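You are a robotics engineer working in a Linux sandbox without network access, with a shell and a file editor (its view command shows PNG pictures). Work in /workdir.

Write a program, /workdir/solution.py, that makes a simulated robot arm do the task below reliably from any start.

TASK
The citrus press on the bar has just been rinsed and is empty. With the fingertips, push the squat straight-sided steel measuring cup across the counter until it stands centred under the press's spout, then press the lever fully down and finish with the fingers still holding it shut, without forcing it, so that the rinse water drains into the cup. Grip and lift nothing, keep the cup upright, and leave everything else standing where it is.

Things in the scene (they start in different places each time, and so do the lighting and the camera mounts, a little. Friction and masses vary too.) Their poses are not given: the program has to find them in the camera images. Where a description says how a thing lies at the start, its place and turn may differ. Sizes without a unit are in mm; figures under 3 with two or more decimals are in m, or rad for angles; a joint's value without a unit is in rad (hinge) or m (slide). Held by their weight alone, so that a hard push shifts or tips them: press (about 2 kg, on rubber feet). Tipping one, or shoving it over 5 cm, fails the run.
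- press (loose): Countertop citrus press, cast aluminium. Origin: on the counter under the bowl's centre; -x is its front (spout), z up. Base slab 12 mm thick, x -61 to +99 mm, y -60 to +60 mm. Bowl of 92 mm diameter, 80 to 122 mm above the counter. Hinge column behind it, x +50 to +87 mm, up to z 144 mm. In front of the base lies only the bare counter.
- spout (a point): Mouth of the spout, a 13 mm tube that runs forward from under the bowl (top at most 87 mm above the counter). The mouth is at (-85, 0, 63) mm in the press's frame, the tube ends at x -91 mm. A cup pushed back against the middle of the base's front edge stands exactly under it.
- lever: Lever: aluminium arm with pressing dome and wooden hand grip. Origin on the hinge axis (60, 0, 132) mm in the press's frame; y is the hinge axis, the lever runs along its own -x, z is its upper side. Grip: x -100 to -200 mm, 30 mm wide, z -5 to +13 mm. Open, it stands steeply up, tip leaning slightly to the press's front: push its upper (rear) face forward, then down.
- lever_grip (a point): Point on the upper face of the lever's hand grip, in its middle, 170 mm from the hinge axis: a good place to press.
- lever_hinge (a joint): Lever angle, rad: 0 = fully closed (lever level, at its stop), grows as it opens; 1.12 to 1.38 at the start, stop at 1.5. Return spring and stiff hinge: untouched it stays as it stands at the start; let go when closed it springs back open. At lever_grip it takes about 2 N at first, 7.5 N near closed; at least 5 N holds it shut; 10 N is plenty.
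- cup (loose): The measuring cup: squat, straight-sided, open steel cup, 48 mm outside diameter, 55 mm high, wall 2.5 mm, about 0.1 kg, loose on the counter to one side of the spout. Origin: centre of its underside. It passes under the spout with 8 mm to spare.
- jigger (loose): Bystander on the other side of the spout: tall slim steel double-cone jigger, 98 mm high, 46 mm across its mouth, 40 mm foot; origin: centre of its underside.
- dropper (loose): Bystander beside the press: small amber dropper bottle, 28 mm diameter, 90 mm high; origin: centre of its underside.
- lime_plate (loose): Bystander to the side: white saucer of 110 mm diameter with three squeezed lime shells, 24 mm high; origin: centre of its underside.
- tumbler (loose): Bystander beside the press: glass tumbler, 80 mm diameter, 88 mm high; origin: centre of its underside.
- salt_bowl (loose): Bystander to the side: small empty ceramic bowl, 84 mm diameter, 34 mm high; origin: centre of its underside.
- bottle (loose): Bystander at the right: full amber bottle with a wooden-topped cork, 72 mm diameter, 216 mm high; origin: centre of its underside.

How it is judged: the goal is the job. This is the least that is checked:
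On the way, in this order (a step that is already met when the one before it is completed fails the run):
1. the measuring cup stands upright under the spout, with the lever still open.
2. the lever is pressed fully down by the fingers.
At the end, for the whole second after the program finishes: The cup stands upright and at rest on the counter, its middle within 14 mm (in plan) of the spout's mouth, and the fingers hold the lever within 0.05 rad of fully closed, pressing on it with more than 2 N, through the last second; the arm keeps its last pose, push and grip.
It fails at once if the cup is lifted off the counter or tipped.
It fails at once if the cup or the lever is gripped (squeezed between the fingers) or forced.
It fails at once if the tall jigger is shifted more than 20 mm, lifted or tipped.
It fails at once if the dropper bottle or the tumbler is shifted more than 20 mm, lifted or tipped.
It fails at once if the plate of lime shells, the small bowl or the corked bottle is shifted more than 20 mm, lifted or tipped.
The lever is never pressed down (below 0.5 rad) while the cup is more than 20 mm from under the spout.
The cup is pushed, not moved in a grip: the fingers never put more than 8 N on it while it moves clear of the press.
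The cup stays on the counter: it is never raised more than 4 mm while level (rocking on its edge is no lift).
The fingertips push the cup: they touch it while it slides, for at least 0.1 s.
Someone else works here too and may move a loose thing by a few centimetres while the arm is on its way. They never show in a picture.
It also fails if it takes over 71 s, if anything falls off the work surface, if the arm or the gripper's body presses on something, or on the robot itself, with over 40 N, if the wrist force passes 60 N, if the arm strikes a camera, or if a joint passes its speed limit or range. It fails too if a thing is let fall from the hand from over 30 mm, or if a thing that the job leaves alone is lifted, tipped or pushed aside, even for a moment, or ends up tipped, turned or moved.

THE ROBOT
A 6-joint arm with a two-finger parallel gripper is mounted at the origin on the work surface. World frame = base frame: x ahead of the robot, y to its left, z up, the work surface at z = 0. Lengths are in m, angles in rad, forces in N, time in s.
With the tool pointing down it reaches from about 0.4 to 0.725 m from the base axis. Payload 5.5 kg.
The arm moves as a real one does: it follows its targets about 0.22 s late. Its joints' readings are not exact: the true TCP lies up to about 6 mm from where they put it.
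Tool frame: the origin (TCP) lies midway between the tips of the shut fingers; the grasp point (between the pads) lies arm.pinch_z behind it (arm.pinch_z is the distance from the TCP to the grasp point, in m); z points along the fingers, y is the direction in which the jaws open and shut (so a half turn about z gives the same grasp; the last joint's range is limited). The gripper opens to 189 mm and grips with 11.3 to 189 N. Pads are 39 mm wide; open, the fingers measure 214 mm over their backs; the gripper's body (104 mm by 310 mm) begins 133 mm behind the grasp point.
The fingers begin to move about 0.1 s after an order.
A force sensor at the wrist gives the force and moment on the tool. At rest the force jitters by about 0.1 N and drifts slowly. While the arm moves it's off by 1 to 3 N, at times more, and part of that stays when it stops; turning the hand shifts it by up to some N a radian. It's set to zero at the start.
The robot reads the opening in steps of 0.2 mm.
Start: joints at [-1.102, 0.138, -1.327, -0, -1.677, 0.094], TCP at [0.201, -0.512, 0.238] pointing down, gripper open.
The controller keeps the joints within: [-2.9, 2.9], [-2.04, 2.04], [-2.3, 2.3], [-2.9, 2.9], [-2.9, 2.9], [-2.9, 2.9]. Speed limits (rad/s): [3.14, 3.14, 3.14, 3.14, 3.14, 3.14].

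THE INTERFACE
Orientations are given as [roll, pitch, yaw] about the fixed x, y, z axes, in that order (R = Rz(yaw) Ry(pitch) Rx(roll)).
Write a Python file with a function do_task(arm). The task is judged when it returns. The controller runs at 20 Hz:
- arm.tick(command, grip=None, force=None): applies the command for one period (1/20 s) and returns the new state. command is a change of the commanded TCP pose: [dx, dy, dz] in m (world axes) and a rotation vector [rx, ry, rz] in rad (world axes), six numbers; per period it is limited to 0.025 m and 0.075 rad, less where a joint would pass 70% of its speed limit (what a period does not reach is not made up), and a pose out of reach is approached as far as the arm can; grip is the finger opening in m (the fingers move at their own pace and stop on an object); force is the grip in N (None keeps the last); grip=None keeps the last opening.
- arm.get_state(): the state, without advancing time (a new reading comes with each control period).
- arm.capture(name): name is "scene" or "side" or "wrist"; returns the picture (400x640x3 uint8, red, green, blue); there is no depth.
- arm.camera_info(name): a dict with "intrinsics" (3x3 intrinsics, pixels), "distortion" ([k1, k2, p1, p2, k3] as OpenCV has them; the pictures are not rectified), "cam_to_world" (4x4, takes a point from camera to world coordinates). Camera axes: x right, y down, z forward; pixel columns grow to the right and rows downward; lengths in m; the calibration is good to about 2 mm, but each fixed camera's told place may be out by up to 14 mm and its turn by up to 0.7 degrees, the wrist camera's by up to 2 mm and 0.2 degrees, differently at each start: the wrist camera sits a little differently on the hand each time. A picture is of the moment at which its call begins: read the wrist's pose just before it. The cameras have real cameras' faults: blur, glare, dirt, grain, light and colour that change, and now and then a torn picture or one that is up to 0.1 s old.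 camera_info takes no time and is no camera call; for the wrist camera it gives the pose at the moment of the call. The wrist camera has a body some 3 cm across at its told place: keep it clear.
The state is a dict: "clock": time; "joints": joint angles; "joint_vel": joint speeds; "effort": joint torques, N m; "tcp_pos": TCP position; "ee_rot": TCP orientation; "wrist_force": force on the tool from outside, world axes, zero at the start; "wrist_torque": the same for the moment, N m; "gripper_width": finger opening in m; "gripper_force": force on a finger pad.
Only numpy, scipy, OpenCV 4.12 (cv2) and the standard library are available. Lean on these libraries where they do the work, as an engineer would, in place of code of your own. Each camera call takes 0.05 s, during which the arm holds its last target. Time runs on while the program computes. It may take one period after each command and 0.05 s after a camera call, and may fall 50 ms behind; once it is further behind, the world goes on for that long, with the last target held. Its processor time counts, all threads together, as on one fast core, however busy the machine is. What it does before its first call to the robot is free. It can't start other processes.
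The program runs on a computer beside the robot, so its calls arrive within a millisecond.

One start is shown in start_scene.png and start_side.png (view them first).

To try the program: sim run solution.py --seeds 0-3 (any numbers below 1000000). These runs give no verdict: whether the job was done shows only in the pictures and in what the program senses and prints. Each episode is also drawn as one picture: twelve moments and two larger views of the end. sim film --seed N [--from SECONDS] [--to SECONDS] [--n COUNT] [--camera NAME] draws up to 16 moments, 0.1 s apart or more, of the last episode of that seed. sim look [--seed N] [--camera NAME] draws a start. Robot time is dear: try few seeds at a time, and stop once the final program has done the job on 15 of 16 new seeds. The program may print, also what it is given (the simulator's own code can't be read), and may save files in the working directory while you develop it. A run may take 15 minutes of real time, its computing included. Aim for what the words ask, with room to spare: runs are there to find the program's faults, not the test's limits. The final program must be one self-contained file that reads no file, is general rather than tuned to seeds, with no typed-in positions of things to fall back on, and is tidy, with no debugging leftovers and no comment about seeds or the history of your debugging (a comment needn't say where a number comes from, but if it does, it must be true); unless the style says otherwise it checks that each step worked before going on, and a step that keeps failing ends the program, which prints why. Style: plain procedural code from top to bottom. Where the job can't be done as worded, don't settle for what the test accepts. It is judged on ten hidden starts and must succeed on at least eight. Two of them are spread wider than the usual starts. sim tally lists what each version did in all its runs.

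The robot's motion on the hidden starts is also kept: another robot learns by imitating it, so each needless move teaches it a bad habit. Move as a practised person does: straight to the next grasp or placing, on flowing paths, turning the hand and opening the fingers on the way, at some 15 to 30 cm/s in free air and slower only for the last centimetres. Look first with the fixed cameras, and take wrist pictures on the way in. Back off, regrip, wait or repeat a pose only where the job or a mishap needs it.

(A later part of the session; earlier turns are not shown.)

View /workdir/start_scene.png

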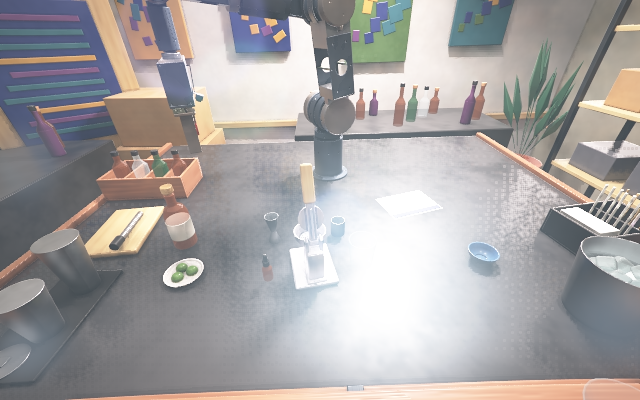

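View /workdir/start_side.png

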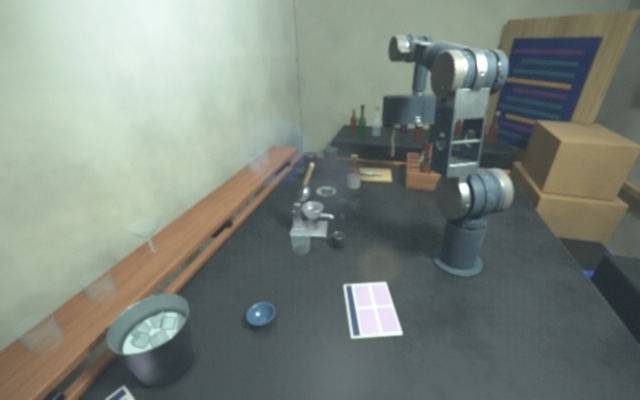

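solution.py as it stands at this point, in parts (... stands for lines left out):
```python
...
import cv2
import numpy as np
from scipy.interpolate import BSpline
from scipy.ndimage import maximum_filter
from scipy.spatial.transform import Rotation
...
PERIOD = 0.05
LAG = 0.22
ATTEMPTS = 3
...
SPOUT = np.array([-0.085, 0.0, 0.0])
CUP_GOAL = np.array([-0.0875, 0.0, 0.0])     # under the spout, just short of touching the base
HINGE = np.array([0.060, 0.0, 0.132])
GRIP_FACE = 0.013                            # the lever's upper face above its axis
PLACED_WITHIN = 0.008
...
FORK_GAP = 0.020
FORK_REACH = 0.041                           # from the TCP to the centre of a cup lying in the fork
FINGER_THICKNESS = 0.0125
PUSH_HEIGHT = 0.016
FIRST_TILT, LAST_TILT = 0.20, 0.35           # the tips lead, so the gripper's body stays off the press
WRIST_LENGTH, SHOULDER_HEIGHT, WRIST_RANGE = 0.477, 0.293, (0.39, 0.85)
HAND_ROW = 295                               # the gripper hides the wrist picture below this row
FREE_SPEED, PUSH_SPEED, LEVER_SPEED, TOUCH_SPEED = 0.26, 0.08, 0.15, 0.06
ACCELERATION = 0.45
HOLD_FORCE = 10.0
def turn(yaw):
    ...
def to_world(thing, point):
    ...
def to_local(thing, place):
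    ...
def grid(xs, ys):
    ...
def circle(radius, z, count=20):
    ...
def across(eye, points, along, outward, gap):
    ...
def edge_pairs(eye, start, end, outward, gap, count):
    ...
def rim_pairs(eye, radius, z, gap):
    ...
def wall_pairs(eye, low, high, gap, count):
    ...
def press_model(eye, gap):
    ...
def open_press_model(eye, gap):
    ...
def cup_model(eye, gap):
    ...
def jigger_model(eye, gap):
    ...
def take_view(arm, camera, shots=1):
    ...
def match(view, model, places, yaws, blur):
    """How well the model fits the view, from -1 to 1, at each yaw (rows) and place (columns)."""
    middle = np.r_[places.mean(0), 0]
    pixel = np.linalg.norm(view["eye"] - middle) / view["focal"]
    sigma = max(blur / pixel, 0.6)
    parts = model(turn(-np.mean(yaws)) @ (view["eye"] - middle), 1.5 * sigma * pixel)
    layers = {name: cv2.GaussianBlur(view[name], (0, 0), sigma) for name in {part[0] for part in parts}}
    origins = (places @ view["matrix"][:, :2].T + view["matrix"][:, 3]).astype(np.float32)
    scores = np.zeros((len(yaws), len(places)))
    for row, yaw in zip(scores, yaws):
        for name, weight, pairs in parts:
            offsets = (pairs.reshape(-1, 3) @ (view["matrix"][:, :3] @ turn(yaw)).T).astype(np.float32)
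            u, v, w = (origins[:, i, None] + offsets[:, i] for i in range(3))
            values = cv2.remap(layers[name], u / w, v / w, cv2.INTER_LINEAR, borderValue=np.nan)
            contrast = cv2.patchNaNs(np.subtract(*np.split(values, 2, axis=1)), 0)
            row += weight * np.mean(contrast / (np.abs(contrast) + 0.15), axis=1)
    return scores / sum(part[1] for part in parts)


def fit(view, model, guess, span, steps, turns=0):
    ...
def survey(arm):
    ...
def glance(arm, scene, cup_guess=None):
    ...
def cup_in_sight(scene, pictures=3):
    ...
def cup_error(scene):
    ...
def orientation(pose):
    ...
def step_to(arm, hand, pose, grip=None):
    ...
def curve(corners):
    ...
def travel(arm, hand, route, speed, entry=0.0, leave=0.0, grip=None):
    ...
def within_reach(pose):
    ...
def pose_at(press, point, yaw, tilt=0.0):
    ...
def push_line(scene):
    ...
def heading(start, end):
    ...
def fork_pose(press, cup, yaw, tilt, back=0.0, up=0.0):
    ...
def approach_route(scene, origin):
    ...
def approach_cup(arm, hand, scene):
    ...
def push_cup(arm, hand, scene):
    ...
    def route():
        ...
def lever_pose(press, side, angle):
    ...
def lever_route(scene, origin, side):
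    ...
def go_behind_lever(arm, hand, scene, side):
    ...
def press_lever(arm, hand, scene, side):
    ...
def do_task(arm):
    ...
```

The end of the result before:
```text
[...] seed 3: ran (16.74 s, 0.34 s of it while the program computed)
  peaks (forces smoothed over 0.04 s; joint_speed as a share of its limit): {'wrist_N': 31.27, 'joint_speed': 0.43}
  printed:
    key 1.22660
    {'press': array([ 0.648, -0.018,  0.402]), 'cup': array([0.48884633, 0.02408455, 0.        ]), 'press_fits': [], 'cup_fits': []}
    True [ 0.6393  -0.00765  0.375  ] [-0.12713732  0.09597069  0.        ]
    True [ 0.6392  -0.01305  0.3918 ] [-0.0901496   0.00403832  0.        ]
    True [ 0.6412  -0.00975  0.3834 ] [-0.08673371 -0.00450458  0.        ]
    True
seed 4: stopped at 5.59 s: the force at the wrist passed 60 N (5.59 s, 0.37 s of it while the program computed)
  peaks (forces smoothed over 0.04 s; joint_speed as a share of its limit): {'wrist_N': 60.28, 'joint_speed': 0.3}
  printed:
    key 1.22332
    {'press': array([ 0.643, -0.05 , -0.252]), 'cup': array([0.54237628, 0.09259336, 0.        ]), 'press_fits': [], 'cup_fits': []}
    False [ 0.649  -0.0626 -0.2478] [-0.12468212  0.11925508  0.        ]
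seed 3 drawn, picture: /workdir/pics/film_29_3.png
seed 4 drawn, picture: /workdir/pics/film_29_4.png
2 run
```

```bash
cd /workdir; cat > show.py <<'E'
import sys,pickle,cv2,numpy as np,solution as S
log,pics,F=pickle.load(open('r/s%s.pkl'%sys.argv[1],'rb'))
T=[]
for i,(n,info,im,st) in enumerate(pics):
    if n!='wrist':continue
    im=cv2.undistort(im,info['intrinsics'],info['distortion']);im=(255*(im/255.)**(np.log(.4)/np.log(np.median(im)/255+.01))).astype('uint8')
    P=info['intrinsics']@np.linalg.inv(info['cam_to_world'])[:3];txt='%.2f z%.3f'%(st['clock'],st['tcp_pos'][2])
    for j,m,g,p,s in F:
        if j!=i:continue
        pts=np.vstack([[[x,y,.012] for x in(-.061,.099) for y in(-.06,.06)],S.circle(.045,.122,8)]) if 'press' in m else S.circle(.023,.055,6)
        for q in pts:
            h=P@np.r_[S.to_world(p,q),1];cv2.circle(im,tuple((h[:2]/h[2]).round().astype(int).tolist()),2,(255,0,0) if 'press' in m else (0,255,0),-1)
        txt+=' | %s %.2f'%((p*1000).round().astype(int)[:3 if 'press' in m else 2],s)
    print(txt);cv2.putText(im,txt,(5,320),0,.5,(255,255,0),1);T.append(im[:330])
k=int(sys.argv[2]) if len(sys.argv)>2 else 1
T=T[::k][:18];T+=[T[0]*0]*(-len(T)%3)
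cv2.imwrite('m%s.png'%sys.argv[1],np.vstack([np.hstack(T[i:i+3]) for i in range(0,len(T),3)])[...,::-1])
E
python3 show.py 3 2; python3 show.py 4; python3 -c "
import pickle
log,_,_=pickle.load(open('r/s3.pkl','rb'))
for i,(c,s) in enumerate(log):
  if i%4==0 or i>len(log)-34: print('%.2f'%s['clock'],c.round(4),s['tcp_pos'].round(4),s['wrist_force'].round(1))"
```

View /workdir/m3.png

View /workdir/m4.png

View /workdir/pics/film_29_3.png

```text
2.64 z0.264 | [640  -9 410] 0.46 | [486  34] 0.47
2.84 z0.259 | [640  -8 402] 0.43 | [486  35] 0.44
3.04 z0.250 | [640  -8 399] 0.38 | [486  36] 0.26
3.24 z0.233 | [641  -7 370] 0.36 | [486  36] 0.21
3.44 z0.206 | [639  -8 375] 0.39 | [486  37] 0.21
3.64 z0.166 | [636 -10 407] 0.35 | [485  35] 0.23
3.84 z0.119 | [636 -11 391] 0.25 | [485  35] 0.26
4.04 z0.079 | [637 -12 399] 0.23 | [486  35] 0.32
4.24 z0.047 | [637 -12 399] 0.19 | [486  35] 0.36
4.54 z0.021 | [637 -13 416] 0.19 | [486  35] 0.41
4.74 z0.015 | [638 -14 407] 0.21 | [485  35] 0.39
4.94 z0.014 | [637 -14 391] 0.24 | [492  25] 0.32
5.14 z0.015 | [637 -14 383] 0.25 | [504  13] 0.33
5.34 z0.016 | [639 -14 399] 0.31 | [516   3] 0.32
5.54 z0.017 | [641 -12 358] 0.32 | [528  -9] 0.38
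5.74 z0.020 | [640 -12 368] 0.36 | [542 -23] 0.35
5.94 z0.018 | [640 -12 375] 0.31 | [551 -37] 0.31
6.19 z0.014 | [639 -13 385] 0.27 | [554 -43] 0.35
6.24 z0.013 | [639 -13 392] 0.26 | [611 -20] 0.08
6.29 z0.013 | [639 -13 393] 0.26 | [555 -44] 0.34
7.34 z0.145 | [645  -9 392] 0.48 | [562 -47] 0.32
7.59 z0.204 | [640 -11 383] 0.37 | [560 -46] 0.28
7.84 z0.257 | [640 -11 368] 0.42 | [561 -46] 0.28
8.09 z0.295 | [641 -11 407] 0.42 | [562 -46] 0.18
8.34 z0.313 | [641 -10 392] 0.48 | [568 -49] 0.11
8.59 z0.314 | [641 -10 383] 0.41 | [596 -69] 0.13
8.84 z0.309 | [641 -10 383] 0.35 | [606 -17] 0.15
2.97 z0.260 | [ 645  -64 -228] 0.37 | [537  61] 0.06
3.17 z0.258 | [ 649  -63 -220] 0.40 | [554  80] 0.20
3.37 z0.252 | [ 649  -63 -241] 0.41 | [554  81] 0.15
3.57 z0.243 | [ 650  -63 -244] 0.31 | [555  82] 0.15
3.77 z0.227 | [ 648  -64 -248] 0.30 | [555  80] 0.16
3.97 z0.199 | [ 649  -60 -259] 0.34 | [555  81] 0.17
4.17 z0.160 | [ 648  -63 -224] 0.24 | [557  84] 0.20
4.37 z0.120 | [ 648  -63 -248] 0.23 | [556  83] 0.20
4.57 z0.101 | [ 648  -65 -241] 0.22 | [557  81] 0.24
4.77 z0.087 | [ 648  -65 -241] 0.22 | [556  80] 0.22
4.97 z0.077 | [ 648  -64 -241] 0.22 | [557  82] 0.25
5.17 z0.067 | [ 648  -64 -256] 0.23 | [557  82] 0.24
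5.37 z0.057 | [ 649  -69 -231] 0.22 | [557  78] 0.21
0.69 [ 0.2026 -0.5079  0.2386] [ 0.2013 -0.5116  0.238 ] [-0.  -0.   0.1]
0.89 [ 0.2088 -0.4892  0.2412] [ 0.2026 -0.5071  0.2396] [-0.4 -0.1 -0.6]
1.09 [ 0.2206 -0.4538  0.246 ] [ 0.2098 -0.4881  0.2422] [ 0.4 -1.7 -1.3]
1.29 [ 0.2366 -0.406   0.2518] [ 0.2225 -0.4532  0.2473] [-0.2 -1.1 -0.4]
1.49 [ 0.2529 -0.3575  0.2568] [ 0.2382 -0.4077  0.2533] [ 0.5  0.1 -1.6]
1.69 [ 0.2692 -0.309   0.2609] [ 0.2544 -0.3595  0.2584] [1.8 0.8 1.4]
1.89 [ 0.2855 -0.2603  0.2638] [ 0.2724 -0.3121  0.2625] [ 1.4 -1.6 -2.4]
2.09 [ 0.302  -0.2116  0.2652] [ 0.2889 -0.2631  0.2652] [-0.5 -0.4  0.5]
2.29 [ 0.3187 -0.163   0.2647] [ 0.3053 -0.214   0.2664] [ 1.4 -0.1  0.3]
2.49 [ 0.3356 -0.1145  0.2618] [ 0.3216 -0.165   0.2656] [-1.  -1.3 -0.8]
2.74 [ 0.3558 -0.0558  0.2537] [ 0.3416 -0.1049  0.2612] [ 1.6  3.4 -0.1]
2.99 [0.3795 0.0122 0.2352] [ 0.3599 -0.045   0.253 ] [-1.5 -1.5  0.1]
3.24 [0.4032 0.0633 0.2003] [0.3819 0.0158 0.2331] [-0.5 -1.8  1. ]
3.54 [0.4243 0.0868 0.1325] [0.4119 0.0685 0.1866] [ 0.6  3.1 -2.1]
3.79 [0.4325 0.0882 0.0776] [0.4266 0.0863 0.1306] [0.1 1.7 1.3]
4.04 [0.4377 0.0838 0.0381] [0.435  0.0884 0.079 ] [ 0.9 -0.5 -0. ]
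4.34 [0.4501 0.0714 0.0161] [0.4428 0.082  0.0352] [ 0.3 -1.4 -2.2]
4.54 [0.4592 0.0622 0.016 ] [0.4492 0.0734 0.0207] [-0.3  0.4 -0.8]
4.84 [0.4756 0.0454 0.016 ] [0.4611 0.0574 0.0146] [-0.1  0.4 -1.3]
5.09 [0.4892 0.0314 0.016 ] [0.4743 0.043  0.0142] [-0.8 -0.2 -0.4]
5.34 [0.5018 0.0154 0.016 ] [0.4898 0.0294 0.0158] [-0.5  0.4 -0.4]
5.64 [ 0.5187 -0.0073  0.016 ] [0.5092 0.0096 0.0189] [ 0.5 -1.  -0. ]
5.89 [ 0.53  -0.017  0.016] [ 0.5226 -0.0076  0.0186] [-1.2  0.8  0. ]
6.14 [ 0.5316 -0.0176  0.016 ] [ 0.5269 -0.0173  0.0143] [-0.2 -0.3 -0.3]
6.49 [ 0.5276 -0.0132  0.0204] [ 0.53   -0.0182  0.0153] [ 1.2  0.1 -0.3]
6.69 [ 0.519  -0.0018  0.0412] [ 0.5272 -0.0145  0.0209] [-0.3  0.2 -2.7]
6.89 [0.514  0.011  0.0822] [ 0.5211 -0.0046  0.0437] [-0.1 -0.3 -3.2]
7.09 [0.516  0.0223 0.1327] [0.5173 0.0077 0.0826] [ 0.8  0.5 -0.8]
7.29 [0.5243 0.0324 0.1826] [0.5194 0.0191 0.1319] [-1.2 -0.4 -0.4]
7.54 [0.546  0.0462 0.2401] [0.5294 0.0336 0.1919] [-0.7 -0.4 -2.3]
7.79 [0.5839 0.0622 0.285 ] [0.5518 0.0478 0.2473] [-3.  -1.7  0.1]
8.04 [0.635  0.0718 0.3121] [0.5879 0.0626 0.2884] [-1.8  0.3  0.3]
8.29 [0.6839 0.0618 0.3177] [0.6346 0.069  0.3112] [-1.3  1.5  2.8]
8.54 [0.7093 0.0355 0.3125] [0.6788 0.0566 0.3149] [1.3 0.6 0.1]
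8.79 [0.7038 0.0154 0.3097] [0.6997 0.0319 0.3103] [ 0.8  0.1 -0.2]
9.04 [0.6893 0.0096 0.3079] [0.6956 0.0149 0.3061] [ 0.6  0.5 -2.3]
9.24 [ 0.6627 -0.0011  0.3012] [0.6812 0.0074 0.3035] [-0.3  0.3 -0.1]
9.44 [ 0.6371 -0.0114  0.2896] [ 0.658  -0.0026  0.2982] [-0.7 -0.1  0.6]
9.64 [ 0.6137 -0.0209  0.2735] [ 0.6335 -0.0126  0.2877] [1.2 1.3 1.7]
9.84 [ 0.5932 -0.0291  0.2533] [ 0.6101 -0.0221  0.2722] [ 0.5 -0.4  4.2]
10.04 [ 0.5762 -0.036   0.2296] [ 0.5895 -0.0306  0.2525] [-0.4  1.1  4.8]
10.24 [ 0.5633 -0.0412  0.2031] [ 0.5723 -0.0376  0.2291] [-0.7 -1.7  6.4]
10.44 [ 0.5561 -0.0441  0.18  ] [ 0.5592 -0.0429  0.2034] [-4.6 -1.9  6. ]
10.64 [ 0.553  -0.0453  0.165 ] [ 0.5512 -0.046   0.1807] [-4.7 -2.2  6.2]
10.84 [ 0.5519 -0.0458  0.1586] [ 0.5473 -0.0476  0.1653] [-4.1 -1.9  6.2]
11.04 [ 0.5519 -0.0458  0.1576] [ 0.5459 -0.0481  0.1581] [-3.7 -2.2  7. ]
11.24 [ 0.5519 -0.0458  0.1566] [ 0.5456 -0.0483  0.1558] [-4.2 -2.4  7.4]
11.44 [ 0.5519 -0.0458  0.1556] [ 0.5454 -0.0483  0.1546] [-4.8 -2.9  7.3]
11.64 [ 0.5519 -0.0458  0.1546] [ 0.5453 -0.0483  0.1536] [-5.  -3.1  7.4]
11.84 [ 0.5519 -0.0458  0.1536] [ 0.5453 -0.0483  0.1527] [-5.4 -3.   7.2]
12.04 [ 0.5519 -0.0458  0.1526] [ 0.5453 -0.0483  0.1518] [-5.6 -3.1  7.4]
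12.24 [ 0.5519 -0.0458  0.1516] [ 0.5452 -0.0483  0.1509] [-5.1 -2.7  7.6]
12.44 [ 0.5519 -0.0458  0.1506] [ 0.5452 -0.0483  0.15  ] [-5.9 -3.2  7.7]
12.64 [ 0.5519 -0.0458  0.1496] [ 0.5452 -0.0483  0.1491] [-6.  -3.1  7.6]
12.84 [ 0.5519 -0.0458  0.1486] [ 0.5452 -0.0483  0.1482] [-6.8 -3.1  7.7]
13.04 [ 0.5519 -0.0458  0.1476] [ 0.5452 -0.0483  0.1473] [-6.6 -2.8  7.8]
13.24 [ 0.5519 -0.0458  0.1466] [ 0.5452 -0.0483  0.1464] [-7.1 -3.   7.6]
13.44 [ 0.5519 -0.0458  0.1456] [ 0.5452 -0.0483  0.1455] [-7.  -3.   7.7]
13.64 [ 0.5519 -0.0458  0.1446] [ 0.5452 -0.0483  0.1447] [-6.9 -2.7  7.8]
13.84 [ 0.5519 -0.0458  0.1436] [ 0.5452 -0.0483  0.1438] [-7.4 -3.   7.8]
13.89 [ 0.5519 -0.0458  0.1433] [ 0.5452 -0.0483  0.1436] [-6.6 -2.7  7.7]
13.94 [ 0.5519 -0.0458  0.1431] [ 0.5452 -0.0483  0.1434] [-7.5 -2.6  7.8]
13.99 [ 0.5519 -0.0458  0.1428] [ 0.5452 -0.0483  0.1431] [-7.6 -2.9  8. ]
14.04 [ 0.5519 -0.0458  0.1426] [ 0.5452 -0.0483  0.1429] [-7.7 -2.5  7.9]
14.09 [ 0.5519 -0.0458  0.1423] [ 0.5452 -0.0483  0.1427] [-7.7 -2.5  7.9]
14.14 [ 0.5519 -0.0458  0.1421] [ 0.5453 -0.0483  0.1425] [-7.8 -2.6  7.9]
14.19 [ 0.5519 -0.0458  0.1418] [ 0.5452 -0.0483  0.1423] [-7.6 -2.6  7.9]
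14.24 [ 0.5519 -0.0458  0.1416] [ 0.5453 -0.0483  0.1421] [-7.7 -2.7  7.6]
14.29 [ 0.5519 -0.0458  0.1413] [ 0.5453 -0.0483  0.1418] [-7.1 -2.3  7.8]
14.34 [ 0.5519 -0.0458  0.1411] [ 0.5452 -0.0483  0.1416] [-7.6 -2.6  7.8]
14.39 [ 0.5519 -0.0458  0.1408] [ 0.5453 -0.0483  0.1414] [-8.6 -2.9 10.9]
14.44 [ 0.5519 -0.0458  0.1406] [ 0.5452 -0.0483  0.1413] [-9.2 -3.  15. ]
14.49 [ 0.5519 -0.0458  0.1406] [ 0.5452 -0.0483  0.1413] [-10.1  -3.1  18.6]
14.54 [ 0.5519 -0.0458  0.1406] [ 0.5452 -0.0483  0.1412] [-11.2  -3.4  21.6]
14.59 [ 0.5519 -0.0458  0.1406] [ 0.5452 -0.0483  0.1412] [-11.8  -3.4  23.9]
14.64 [ 0.5519 -0.0458  0.1406] [ 0.5452 -0.0483  0.1411] [-12.4  -3.7  25.3]
14.69 [ 0.5519 -0.0458  0.1406] [ 0.5452 -0.0483  0.1411] [-12.6  -3.6  26.2]
14.74 [ 0.5519 -0.0458  0.1406] [ 0.5452 -0.0483  0.1411] [-12.9  -3.6  26.8]
14.79 [ 0.5519 -0.0458  0.1406] [ 0.5452 -0.0483  0.1411] [-13.   -3.6  27.2]
14.84 [ 0.5519 -0.0458  0.1406] [ 0.5452 -0.0483  0.1411] [-13.2  -3.8  27.3]
14.89 [ 0.5519 -0.0458  0.1406] [ 0.5452 -0.0483  0.1411] [-13.2  -3.6  27.6]
14.94 [ 0.5519 -0.0458  0.1406] [ 0.5452 -0.0483  0.1411] [-13.1  -3.7  27.7]
14.99 [ 0.5519 -0.0458  0.1406] [ 0.5452 -0.0483  0.1411] [-13.1  -3.7  27.8]
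15.04 [ 0.5519 -0.0458  0.1406] [ 0.5452 -0.0483  0.1411] [-13.2  -3.8  27.9]
15.09 [ 0.5519 -0.0458  0.1406] [ 0.5452 -0.0483  0.1411] [-13.1  -3.7  27.8]
15.14 [ 0.5519 -0.0458  0.1406] [ 0.5452 -0.0483  0.1411] [-13.2  -3.7  27.8]
15.19 [ 0.5519 -0.0458  0.1406] [ 0.5452 -0.0483  0.1411] [-13.1  -3.7  27.9]
15.24 [ 0.5519 -0.0458  0.1406] [ 0.5452 -0.0483  0.1411] [-13.3  -3.7  28. ]
15.29 [ 0.5519 -0.0458  0.1406] [ 0.5452 -0.0483  0.1411] [-13.1  -3.8  28. ]
15.34 [ 0.5519 -0.0458  0.1406] [ 0.5452 -0.0483  0.1411] [-13.2  -3.8  28. ]
15.39 [ 0.5519 -0.0458  0.1406] [ 0.5452 -0.0483  0.1411] [-13.2  -3.7  27.9]
15.44 [ 0.5519 -0.0458  0.1406] [ 0.5452 -0.0483  0.1411] [-13.3  -3.8  27.8]
```

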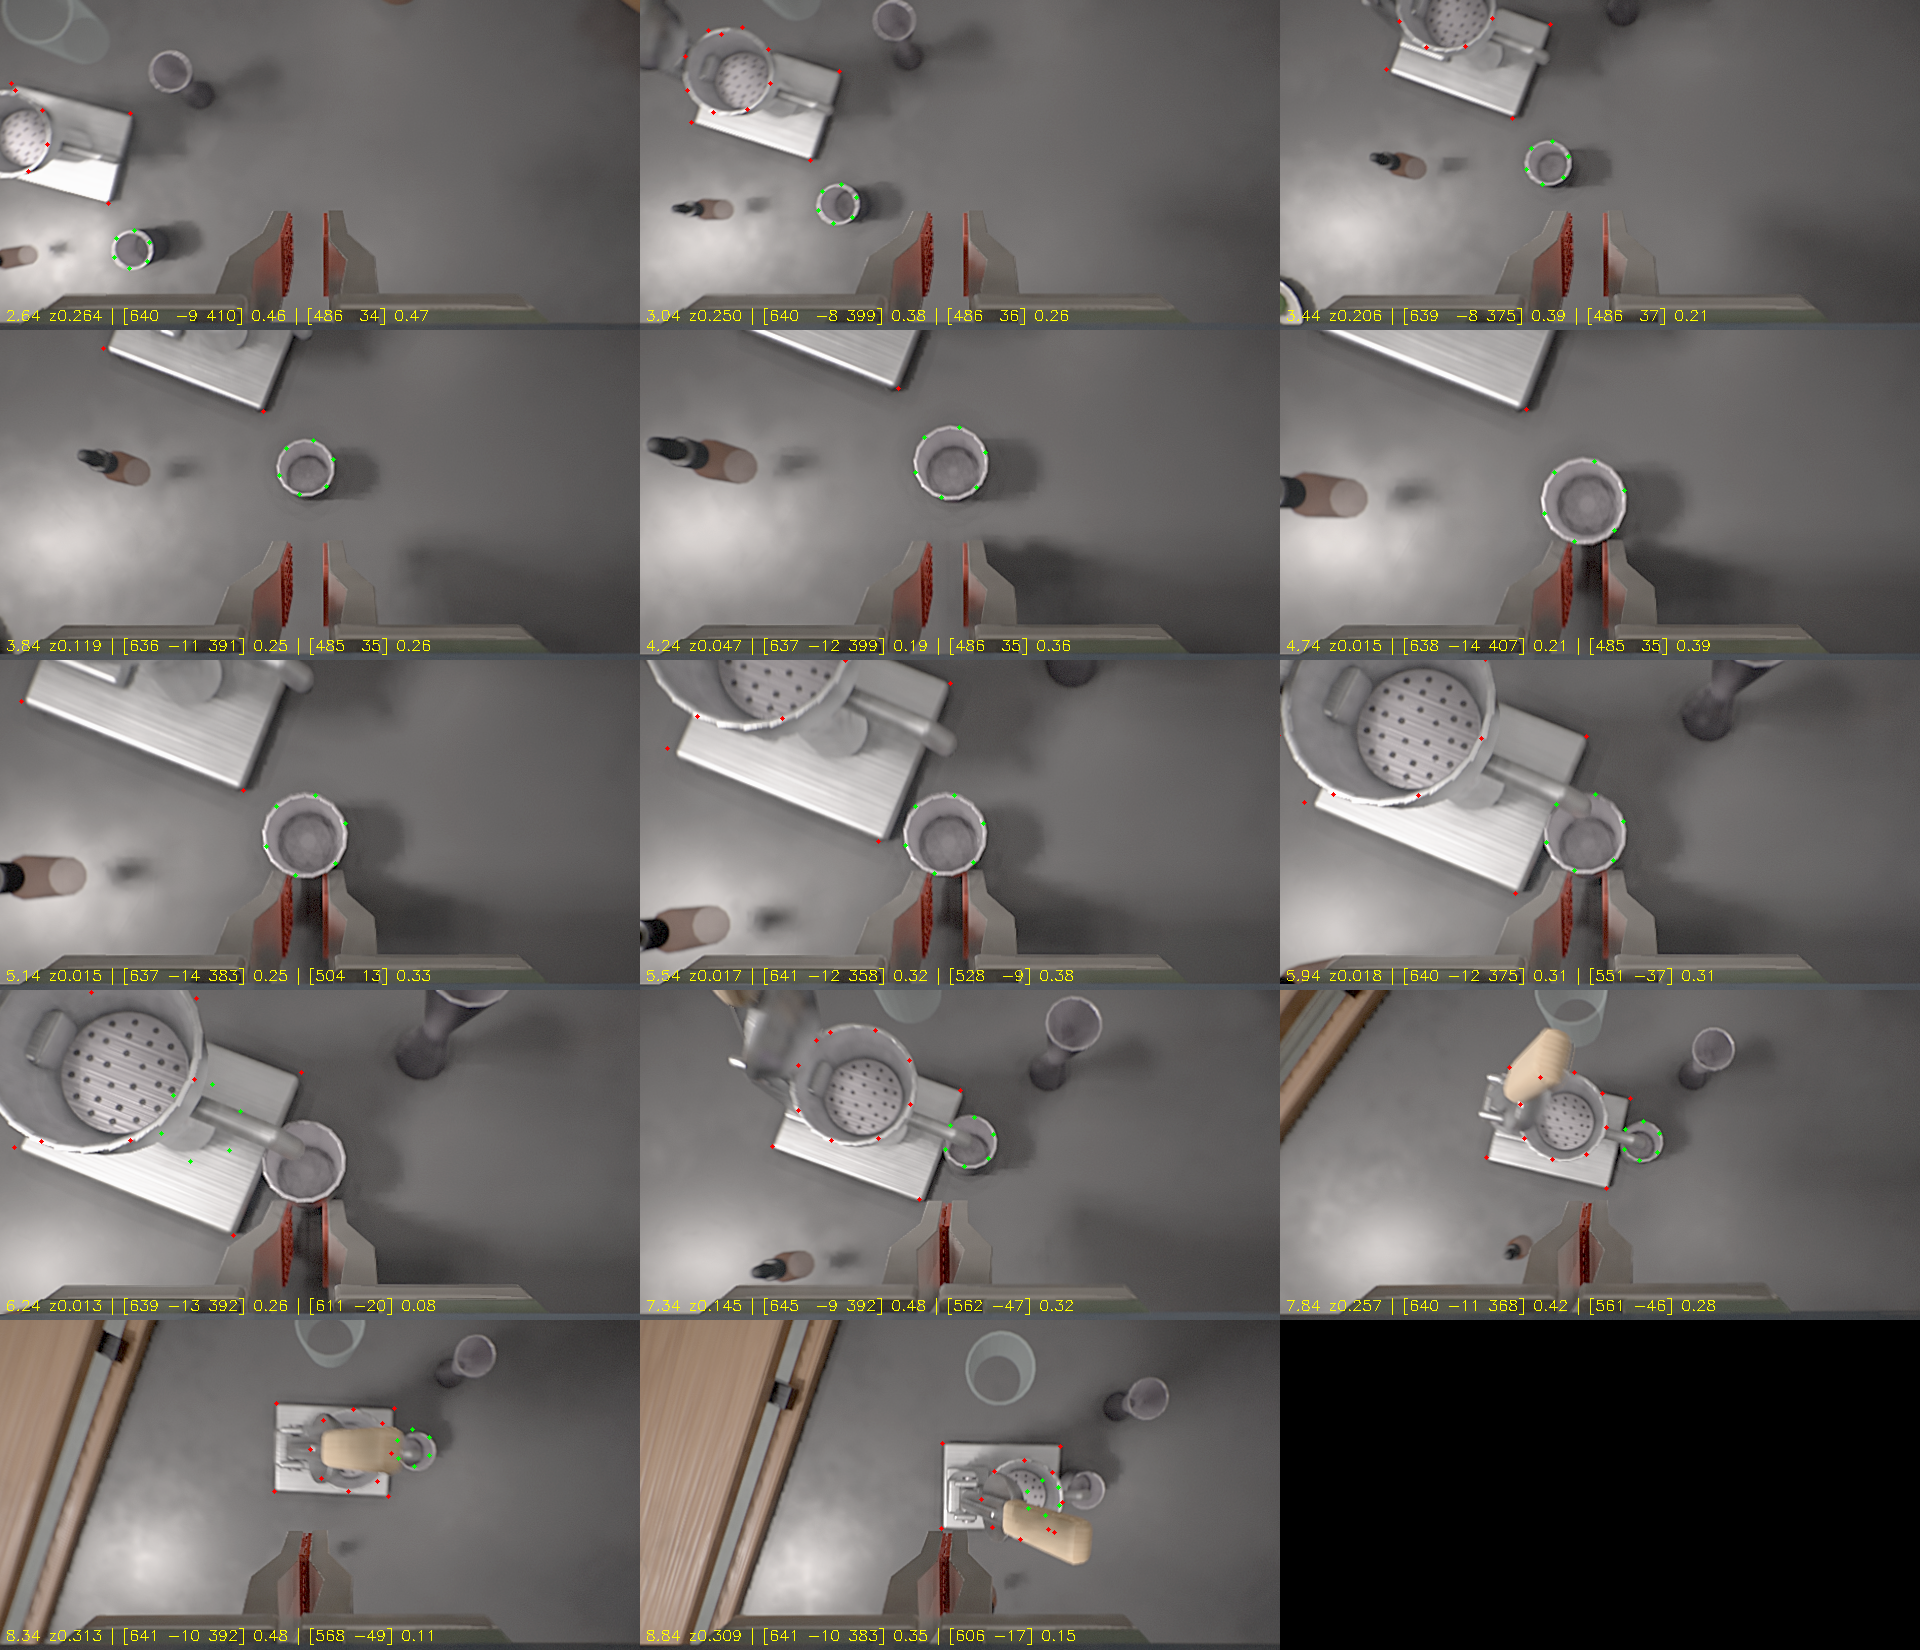

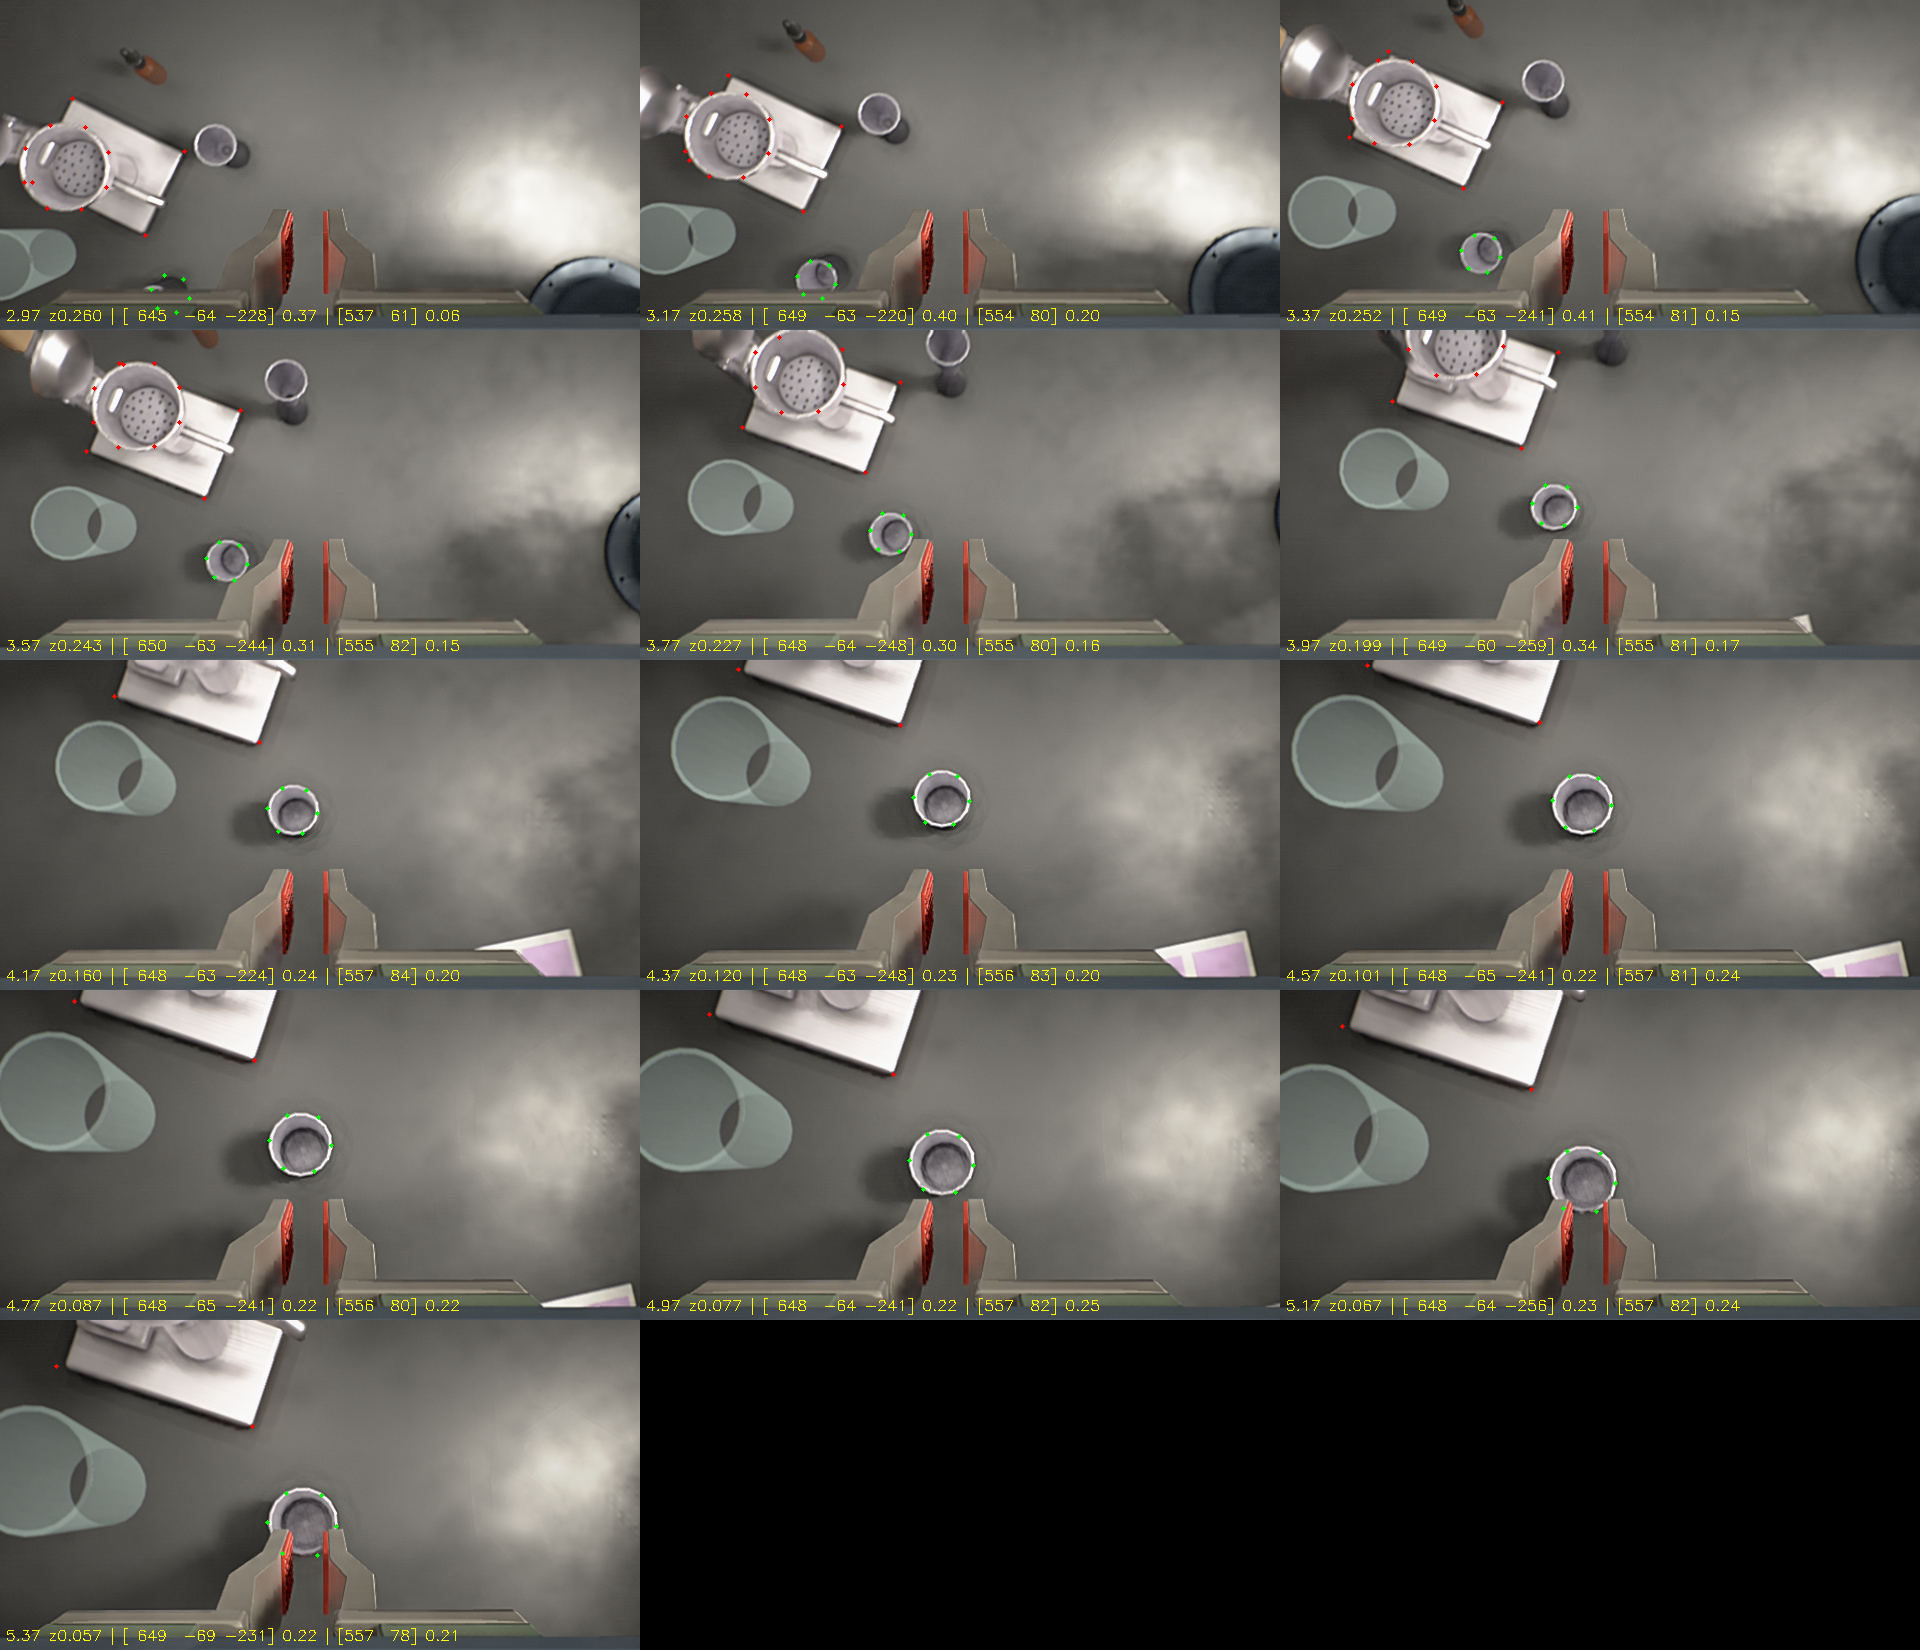

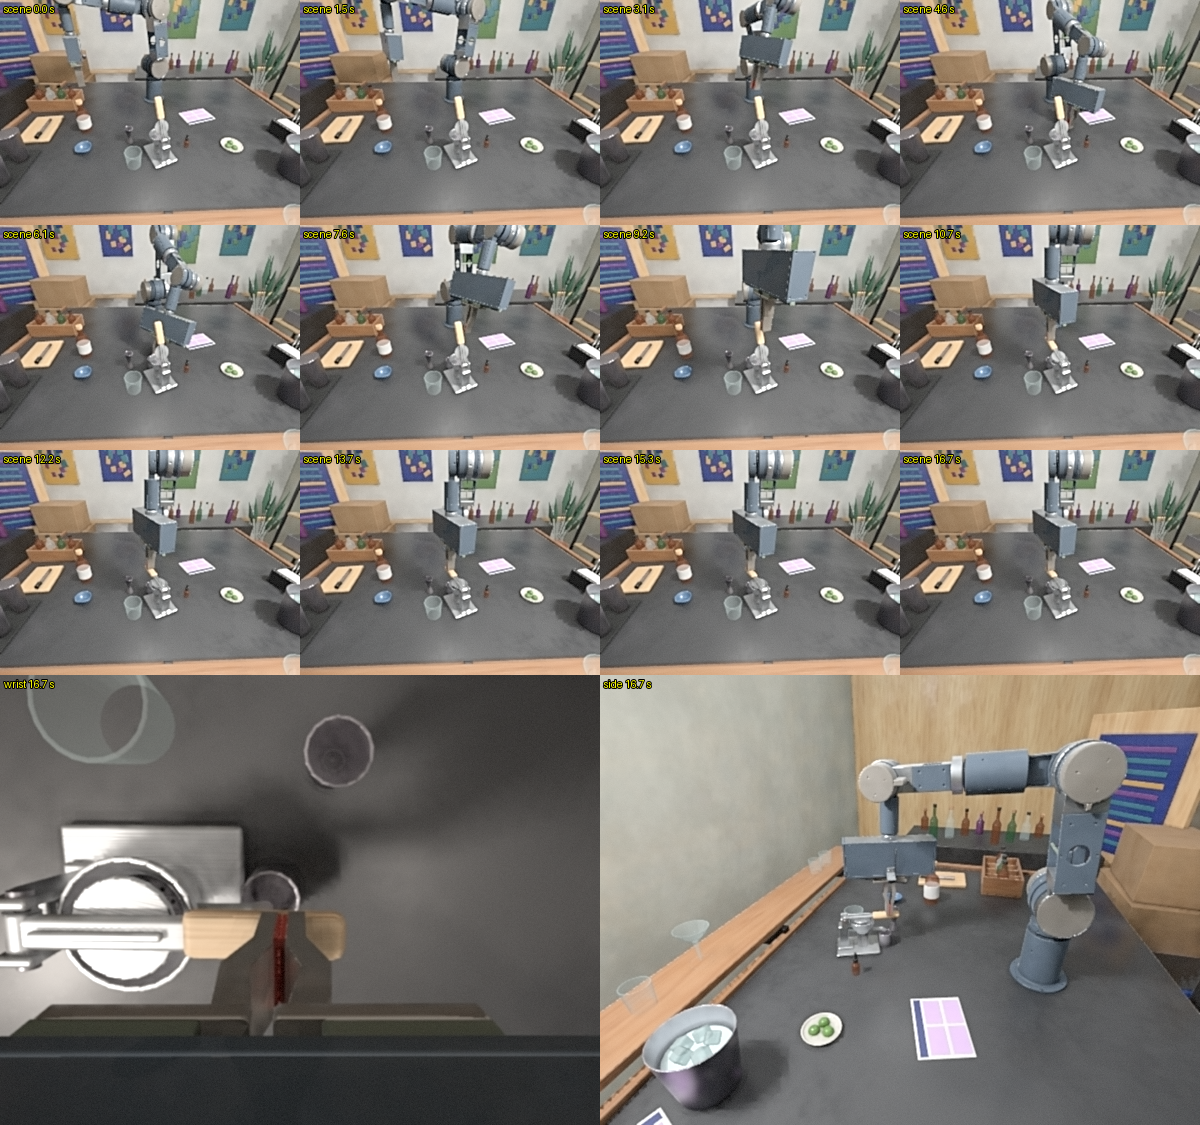

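```bash
cd /workdir; cat > t3.py <<'E'
import pickle,numpy as np,cv2,solution as S,inspect
class A:
    def __init__(s,i,im): s.i,s.im=i,im
    def camera_info(s,n): return s.i
    def capture(s,n): return s.im
D=[]
l,p=pickle.load(open('ex1.pkl','rb'))
D.append([(S.take_view(A(*q['wrist']),'wrist'),np.array([.63,0,.26]),np.array([.52,-.13,0])) for q in p[:4]])
for sd in(3,4):
    log,pics,F=pickle.load(open('r/s%d.pkl'%sd,'rb'))
    D.append([(S.take_view(A(*pics[a[0]][1:3]),'wrist'),a[2],b[2]) for a,b in zip(F[2::2],F[3::2])])
src=inspect.getsource(S.match)
def rim(eye,gap): return [("light",1,S.rim_pairs(eye,.02275,.055,gap))]
for mb,mg in((0,0),(.0007,.002),(.001,.0025),(.0015,.003)):
    exec(src.replace("blur / pixel","max(blur,%f) / pixel"%mb).replace("1.5 * sigma * pixel","max(1.5*sigma*pixel,%f)"%mg),S.__dict__)
    print('---',mb,mg)
    for d in D:
        c=[S.fit(v,rim,cg,.057,(.003,.001)) for v,_,cg in d]
        f=[]
        for (v,_,cg),(p,s) in zip(d,c):
            G=p[:2]+S.grid(*[np.arange(-.09,.09,.0015)]*2);m=S.match(v,rim,G,[0],.0005)[0];f.append(m[np.linalg.norm(G-p[:2],axis=1)>.012].max())
        P=[S.fit(v,S.press_model,pg,.048,(.006,.002,.0007),2) for v,pg,_ in d]
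        print('cup',(np.array([s for _,s in c])*100).astype(int),'false',round(np.median(f),2),round(max(f),2))
        print('  press',(np.array([s for _,s in P])*100).astype(int),(np.std([S.to_world(p,S.SPOUT)[:2].tolist()+[p[2]] for p,_ in P],0)*1000).round(1))
log,_,_=pickle.load(open('r/s3.pkl','rb'))
t=np.array([s['clock'] for _,s in log]);C=np.array([c for c,_ in log])
for i,(c,s) in enumerate(log):
    if i%4==0 and 6<t[i]<11: print(round(t[i],2),s['joints'].round(2),((s['tcp_pos']-[np.interp(t[i]-.21,t,C[:,k]) for k in range(3)])*1000).round(1),s['ee_rot'].round(3))
E
python3 t3.py
```

```text
--- 0 0
cup [69 56 45 63] false 0.15 0.19
  press [21 41 27 37] [0.3 1.8 9.8]
cup [57 57 48 45 45 43 39 38 38 49 46 38 37 38 45 40 34 41 36 41 45 46 41 35
 33 23 35] false 0.12 0.18
  press [46 42 37 35 38 34 24 22 19 18 21 23 25 30 32 36 31 26 26 26 48 36 41 42
 48 40 34] [ 1.9  2.4 14.3]
cup [12 28 35 35 33 33 32 34 35 30 33 28 22] false 0.11 0.13
  press [36 39 40 31 29 33 23 22 22 21 21 22 21] [ 1.2  2.3 11.3]
--- 0.0007 0.002
cup [80 76 78 79] false 0.19 0.21
  press [21 47 30 45] [1.2 1.4 3.5]
cup [75 78 74 73 76 72 75 68 74 78 76 72 76 78 78 65 48 52 49 56 60 59 52 48
 43 32 46] false 0.2 0.26
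  press [50 45 40 38 45 40 26 24 20 20 22 26 28 38 42 43 43 39 39 38 56 43 46 48
 53 45 38] [ 1.9  1.8 11. ]
cup [14 38 51 56 58 59 64 66 66 70 60 42 33] false 0.16 0.17
  press [40 45 48 36 34 41 28 24 25 25 25 27 24] [ 1.2  2.3 13.3]
--- 0.001 0.0025
cup [80 75 75 78] false 0.19 0.22
  press [21 48 31 50] [1.4 1.4 7.1]
cup [79 81 79 77 77 75 73 69 71 75 74 71 73 74 74 60 43 48 46 50 58 57 53 51
 45 33 49] false 0.21 0.27
  press [52 47 41 40 47 40 27 24 20 20 23 26 28 39 43 44 44 42 41 41 57 44 47 51
 55 47 39] [ 1.8  2.  10.9]
cup [15 41 55 59 60 62 65 63 66 65 61 44 32] false 0.16 0.2
  press [42 50 51 41 39 44 29 25 25 25 26 28 27] [ 0.8  2.3 15.8]
--- 0.0015 0.003
cup [76 70 68 72] false 0.2 0.22
  press [21 48 31 54] [1.1 1.5 3.6]
cup [78 80 78 76 74 71 68 65 64 69 71 67 68 68 66 47 36 39 41 41 53 48 50 51
 45 32 45] false 0.23 0.29
  press [53 48 42 41 49 41 27 24 20 20 22 26 29 39 44 45 45 43 43 42 56 45 48 52
 57 48 40] [ 1.7  2.3 13.1]
cup [16 37 50 55 55 60 57 55 60 56 58 44 30] false 0.16 0.21
  press [46 55 55 46 43 46 29 25 25 25 26 28 28] [ 0.8  2.4 18.8]
6.14 [ 0.35 -0.09 -2.12 -0.38 -1.    1.34] [-3.9  0.1 -1.7] [ 3.137 -0.346 -0.8  ]
6.49 [ 0.34 -0.08 -2.12 -0.38 -1.    1.34] [-1.2 -1.1 -1.1] [ 3.139 -0.35  -0.806]
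6.69 [ 0.36 -0.09 -2.12 -0.38 -1.01  1.35] [-0.7 -0.9  1. ] [ 3.14  -0.351 -0.807]
6.89 [ 0.39 -0.13 -2.1  -0.38 -1.07  1.36] [ 1.7 -2.1  3.9] [ 3.139 -0.354 -0.806]
7.09 [ 0.42 -0.16 -2.04 -0.36 -1.17  1.36] [ 3.2 -2.6  2.8] [ 3.14  -0.35  -0.815]
7.29 [ 0.43 -0.17 -1.94 -0.34 -1.28  1.34] [ 3.7 -2.7  1.7] [-3.14  -0.339 -0.83 ]
7.54 [ 0.42 -0.12 -1.76 -0.3  -1.41  1.32] [ 2.5 -0.9 -0.5] [-3.138 -0.308 -0.862]
7.79 [ 0.38  0.   -1.51 -0.23 -1.56  1.3 ] [ 0.8 -0.8 -1. ] [-3.137 -0.244 -0.93 ]
8.04 [ 0.31  0.19 -1.2  -0.15 -1.71  1.31] [-3.4 -1.9 -2.1] [-3.134 -0.153 -1.026]
8.29 [ 0.24  0.39 -0.89 -0.07 -1.83  1.34] [-8.9 -2.6 -3.2] [-3.124 -0.07  -1.121]
8.54 [ 0.18  0.54 -0.68 -0.03 -1.89  1.33] [-11.   -1.6  -2.1] [-3.106 -0.04  -1.164]
8.79 [ 0.13  0.6  -0.59 -0.02 -1.9   1.29] [-10.6   0.9  -1.5] [-3.1   -0.036 -1.165]
9.04 [ 0.11  0.62 -0.58 -0.02 -1.92  1.27] [-6.8  0.2 -3.5] [-3.119 -0.026 -1.164]
9.24 [ 0.1   0.59 -0.62 -0.02 -1.92  1.26] [-9.2 -2.7 -4.5] [-3.136 -0.019 -1.168]
9.44 [ 0.09  0.5  -0.77 -0.02 -1.87  1.25] [-6.1 -2.  -3.4] [-3.14  -0.018 -1.17 ]
9.64 [ 0.07  0.4  -0.92 -0.02 -1.82  1.24] [-4.9 -1.7 -2.6] [-3.14  -0.017 -1.17 ]
9.84 [ 0.06  0.31 -1.06 -0.02 -1.76  1.23] [-4.7 -1.7 -2.2] [-3.14  -0.018 -1.171]
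10.04 [ 0.05  0.24 -1.18 -0.02 -1.71  1.22] [-4.6 -1.8 -1.9] [-3.14  -0.018 -1.171]
10.24 [ 0.04  0.19 -1.29 -0.02 -1.65  1.21] [-4.7 -1.9 -1.7] [-3.14  -0.018 -1.171]
10.44 [ 0.03  0.15 -1.39 -0.02 -1.6   1.2 ] [-4.6 -1.9 -1.1] [-3.141 -0.018 -1.171]
10.64 [ 0.02  0.13 -1.46 -0.02 -1.55  1.19] [-5.1 -2.1 -0.3] [ 3.141 -0.017 -1.171]
10.84 [ 0.02  0.12 -1.5  -0.02 -1.52  1.19] [-5.8 -2.3 -0.3] [ 3.141 -0.017 -1.171]
```

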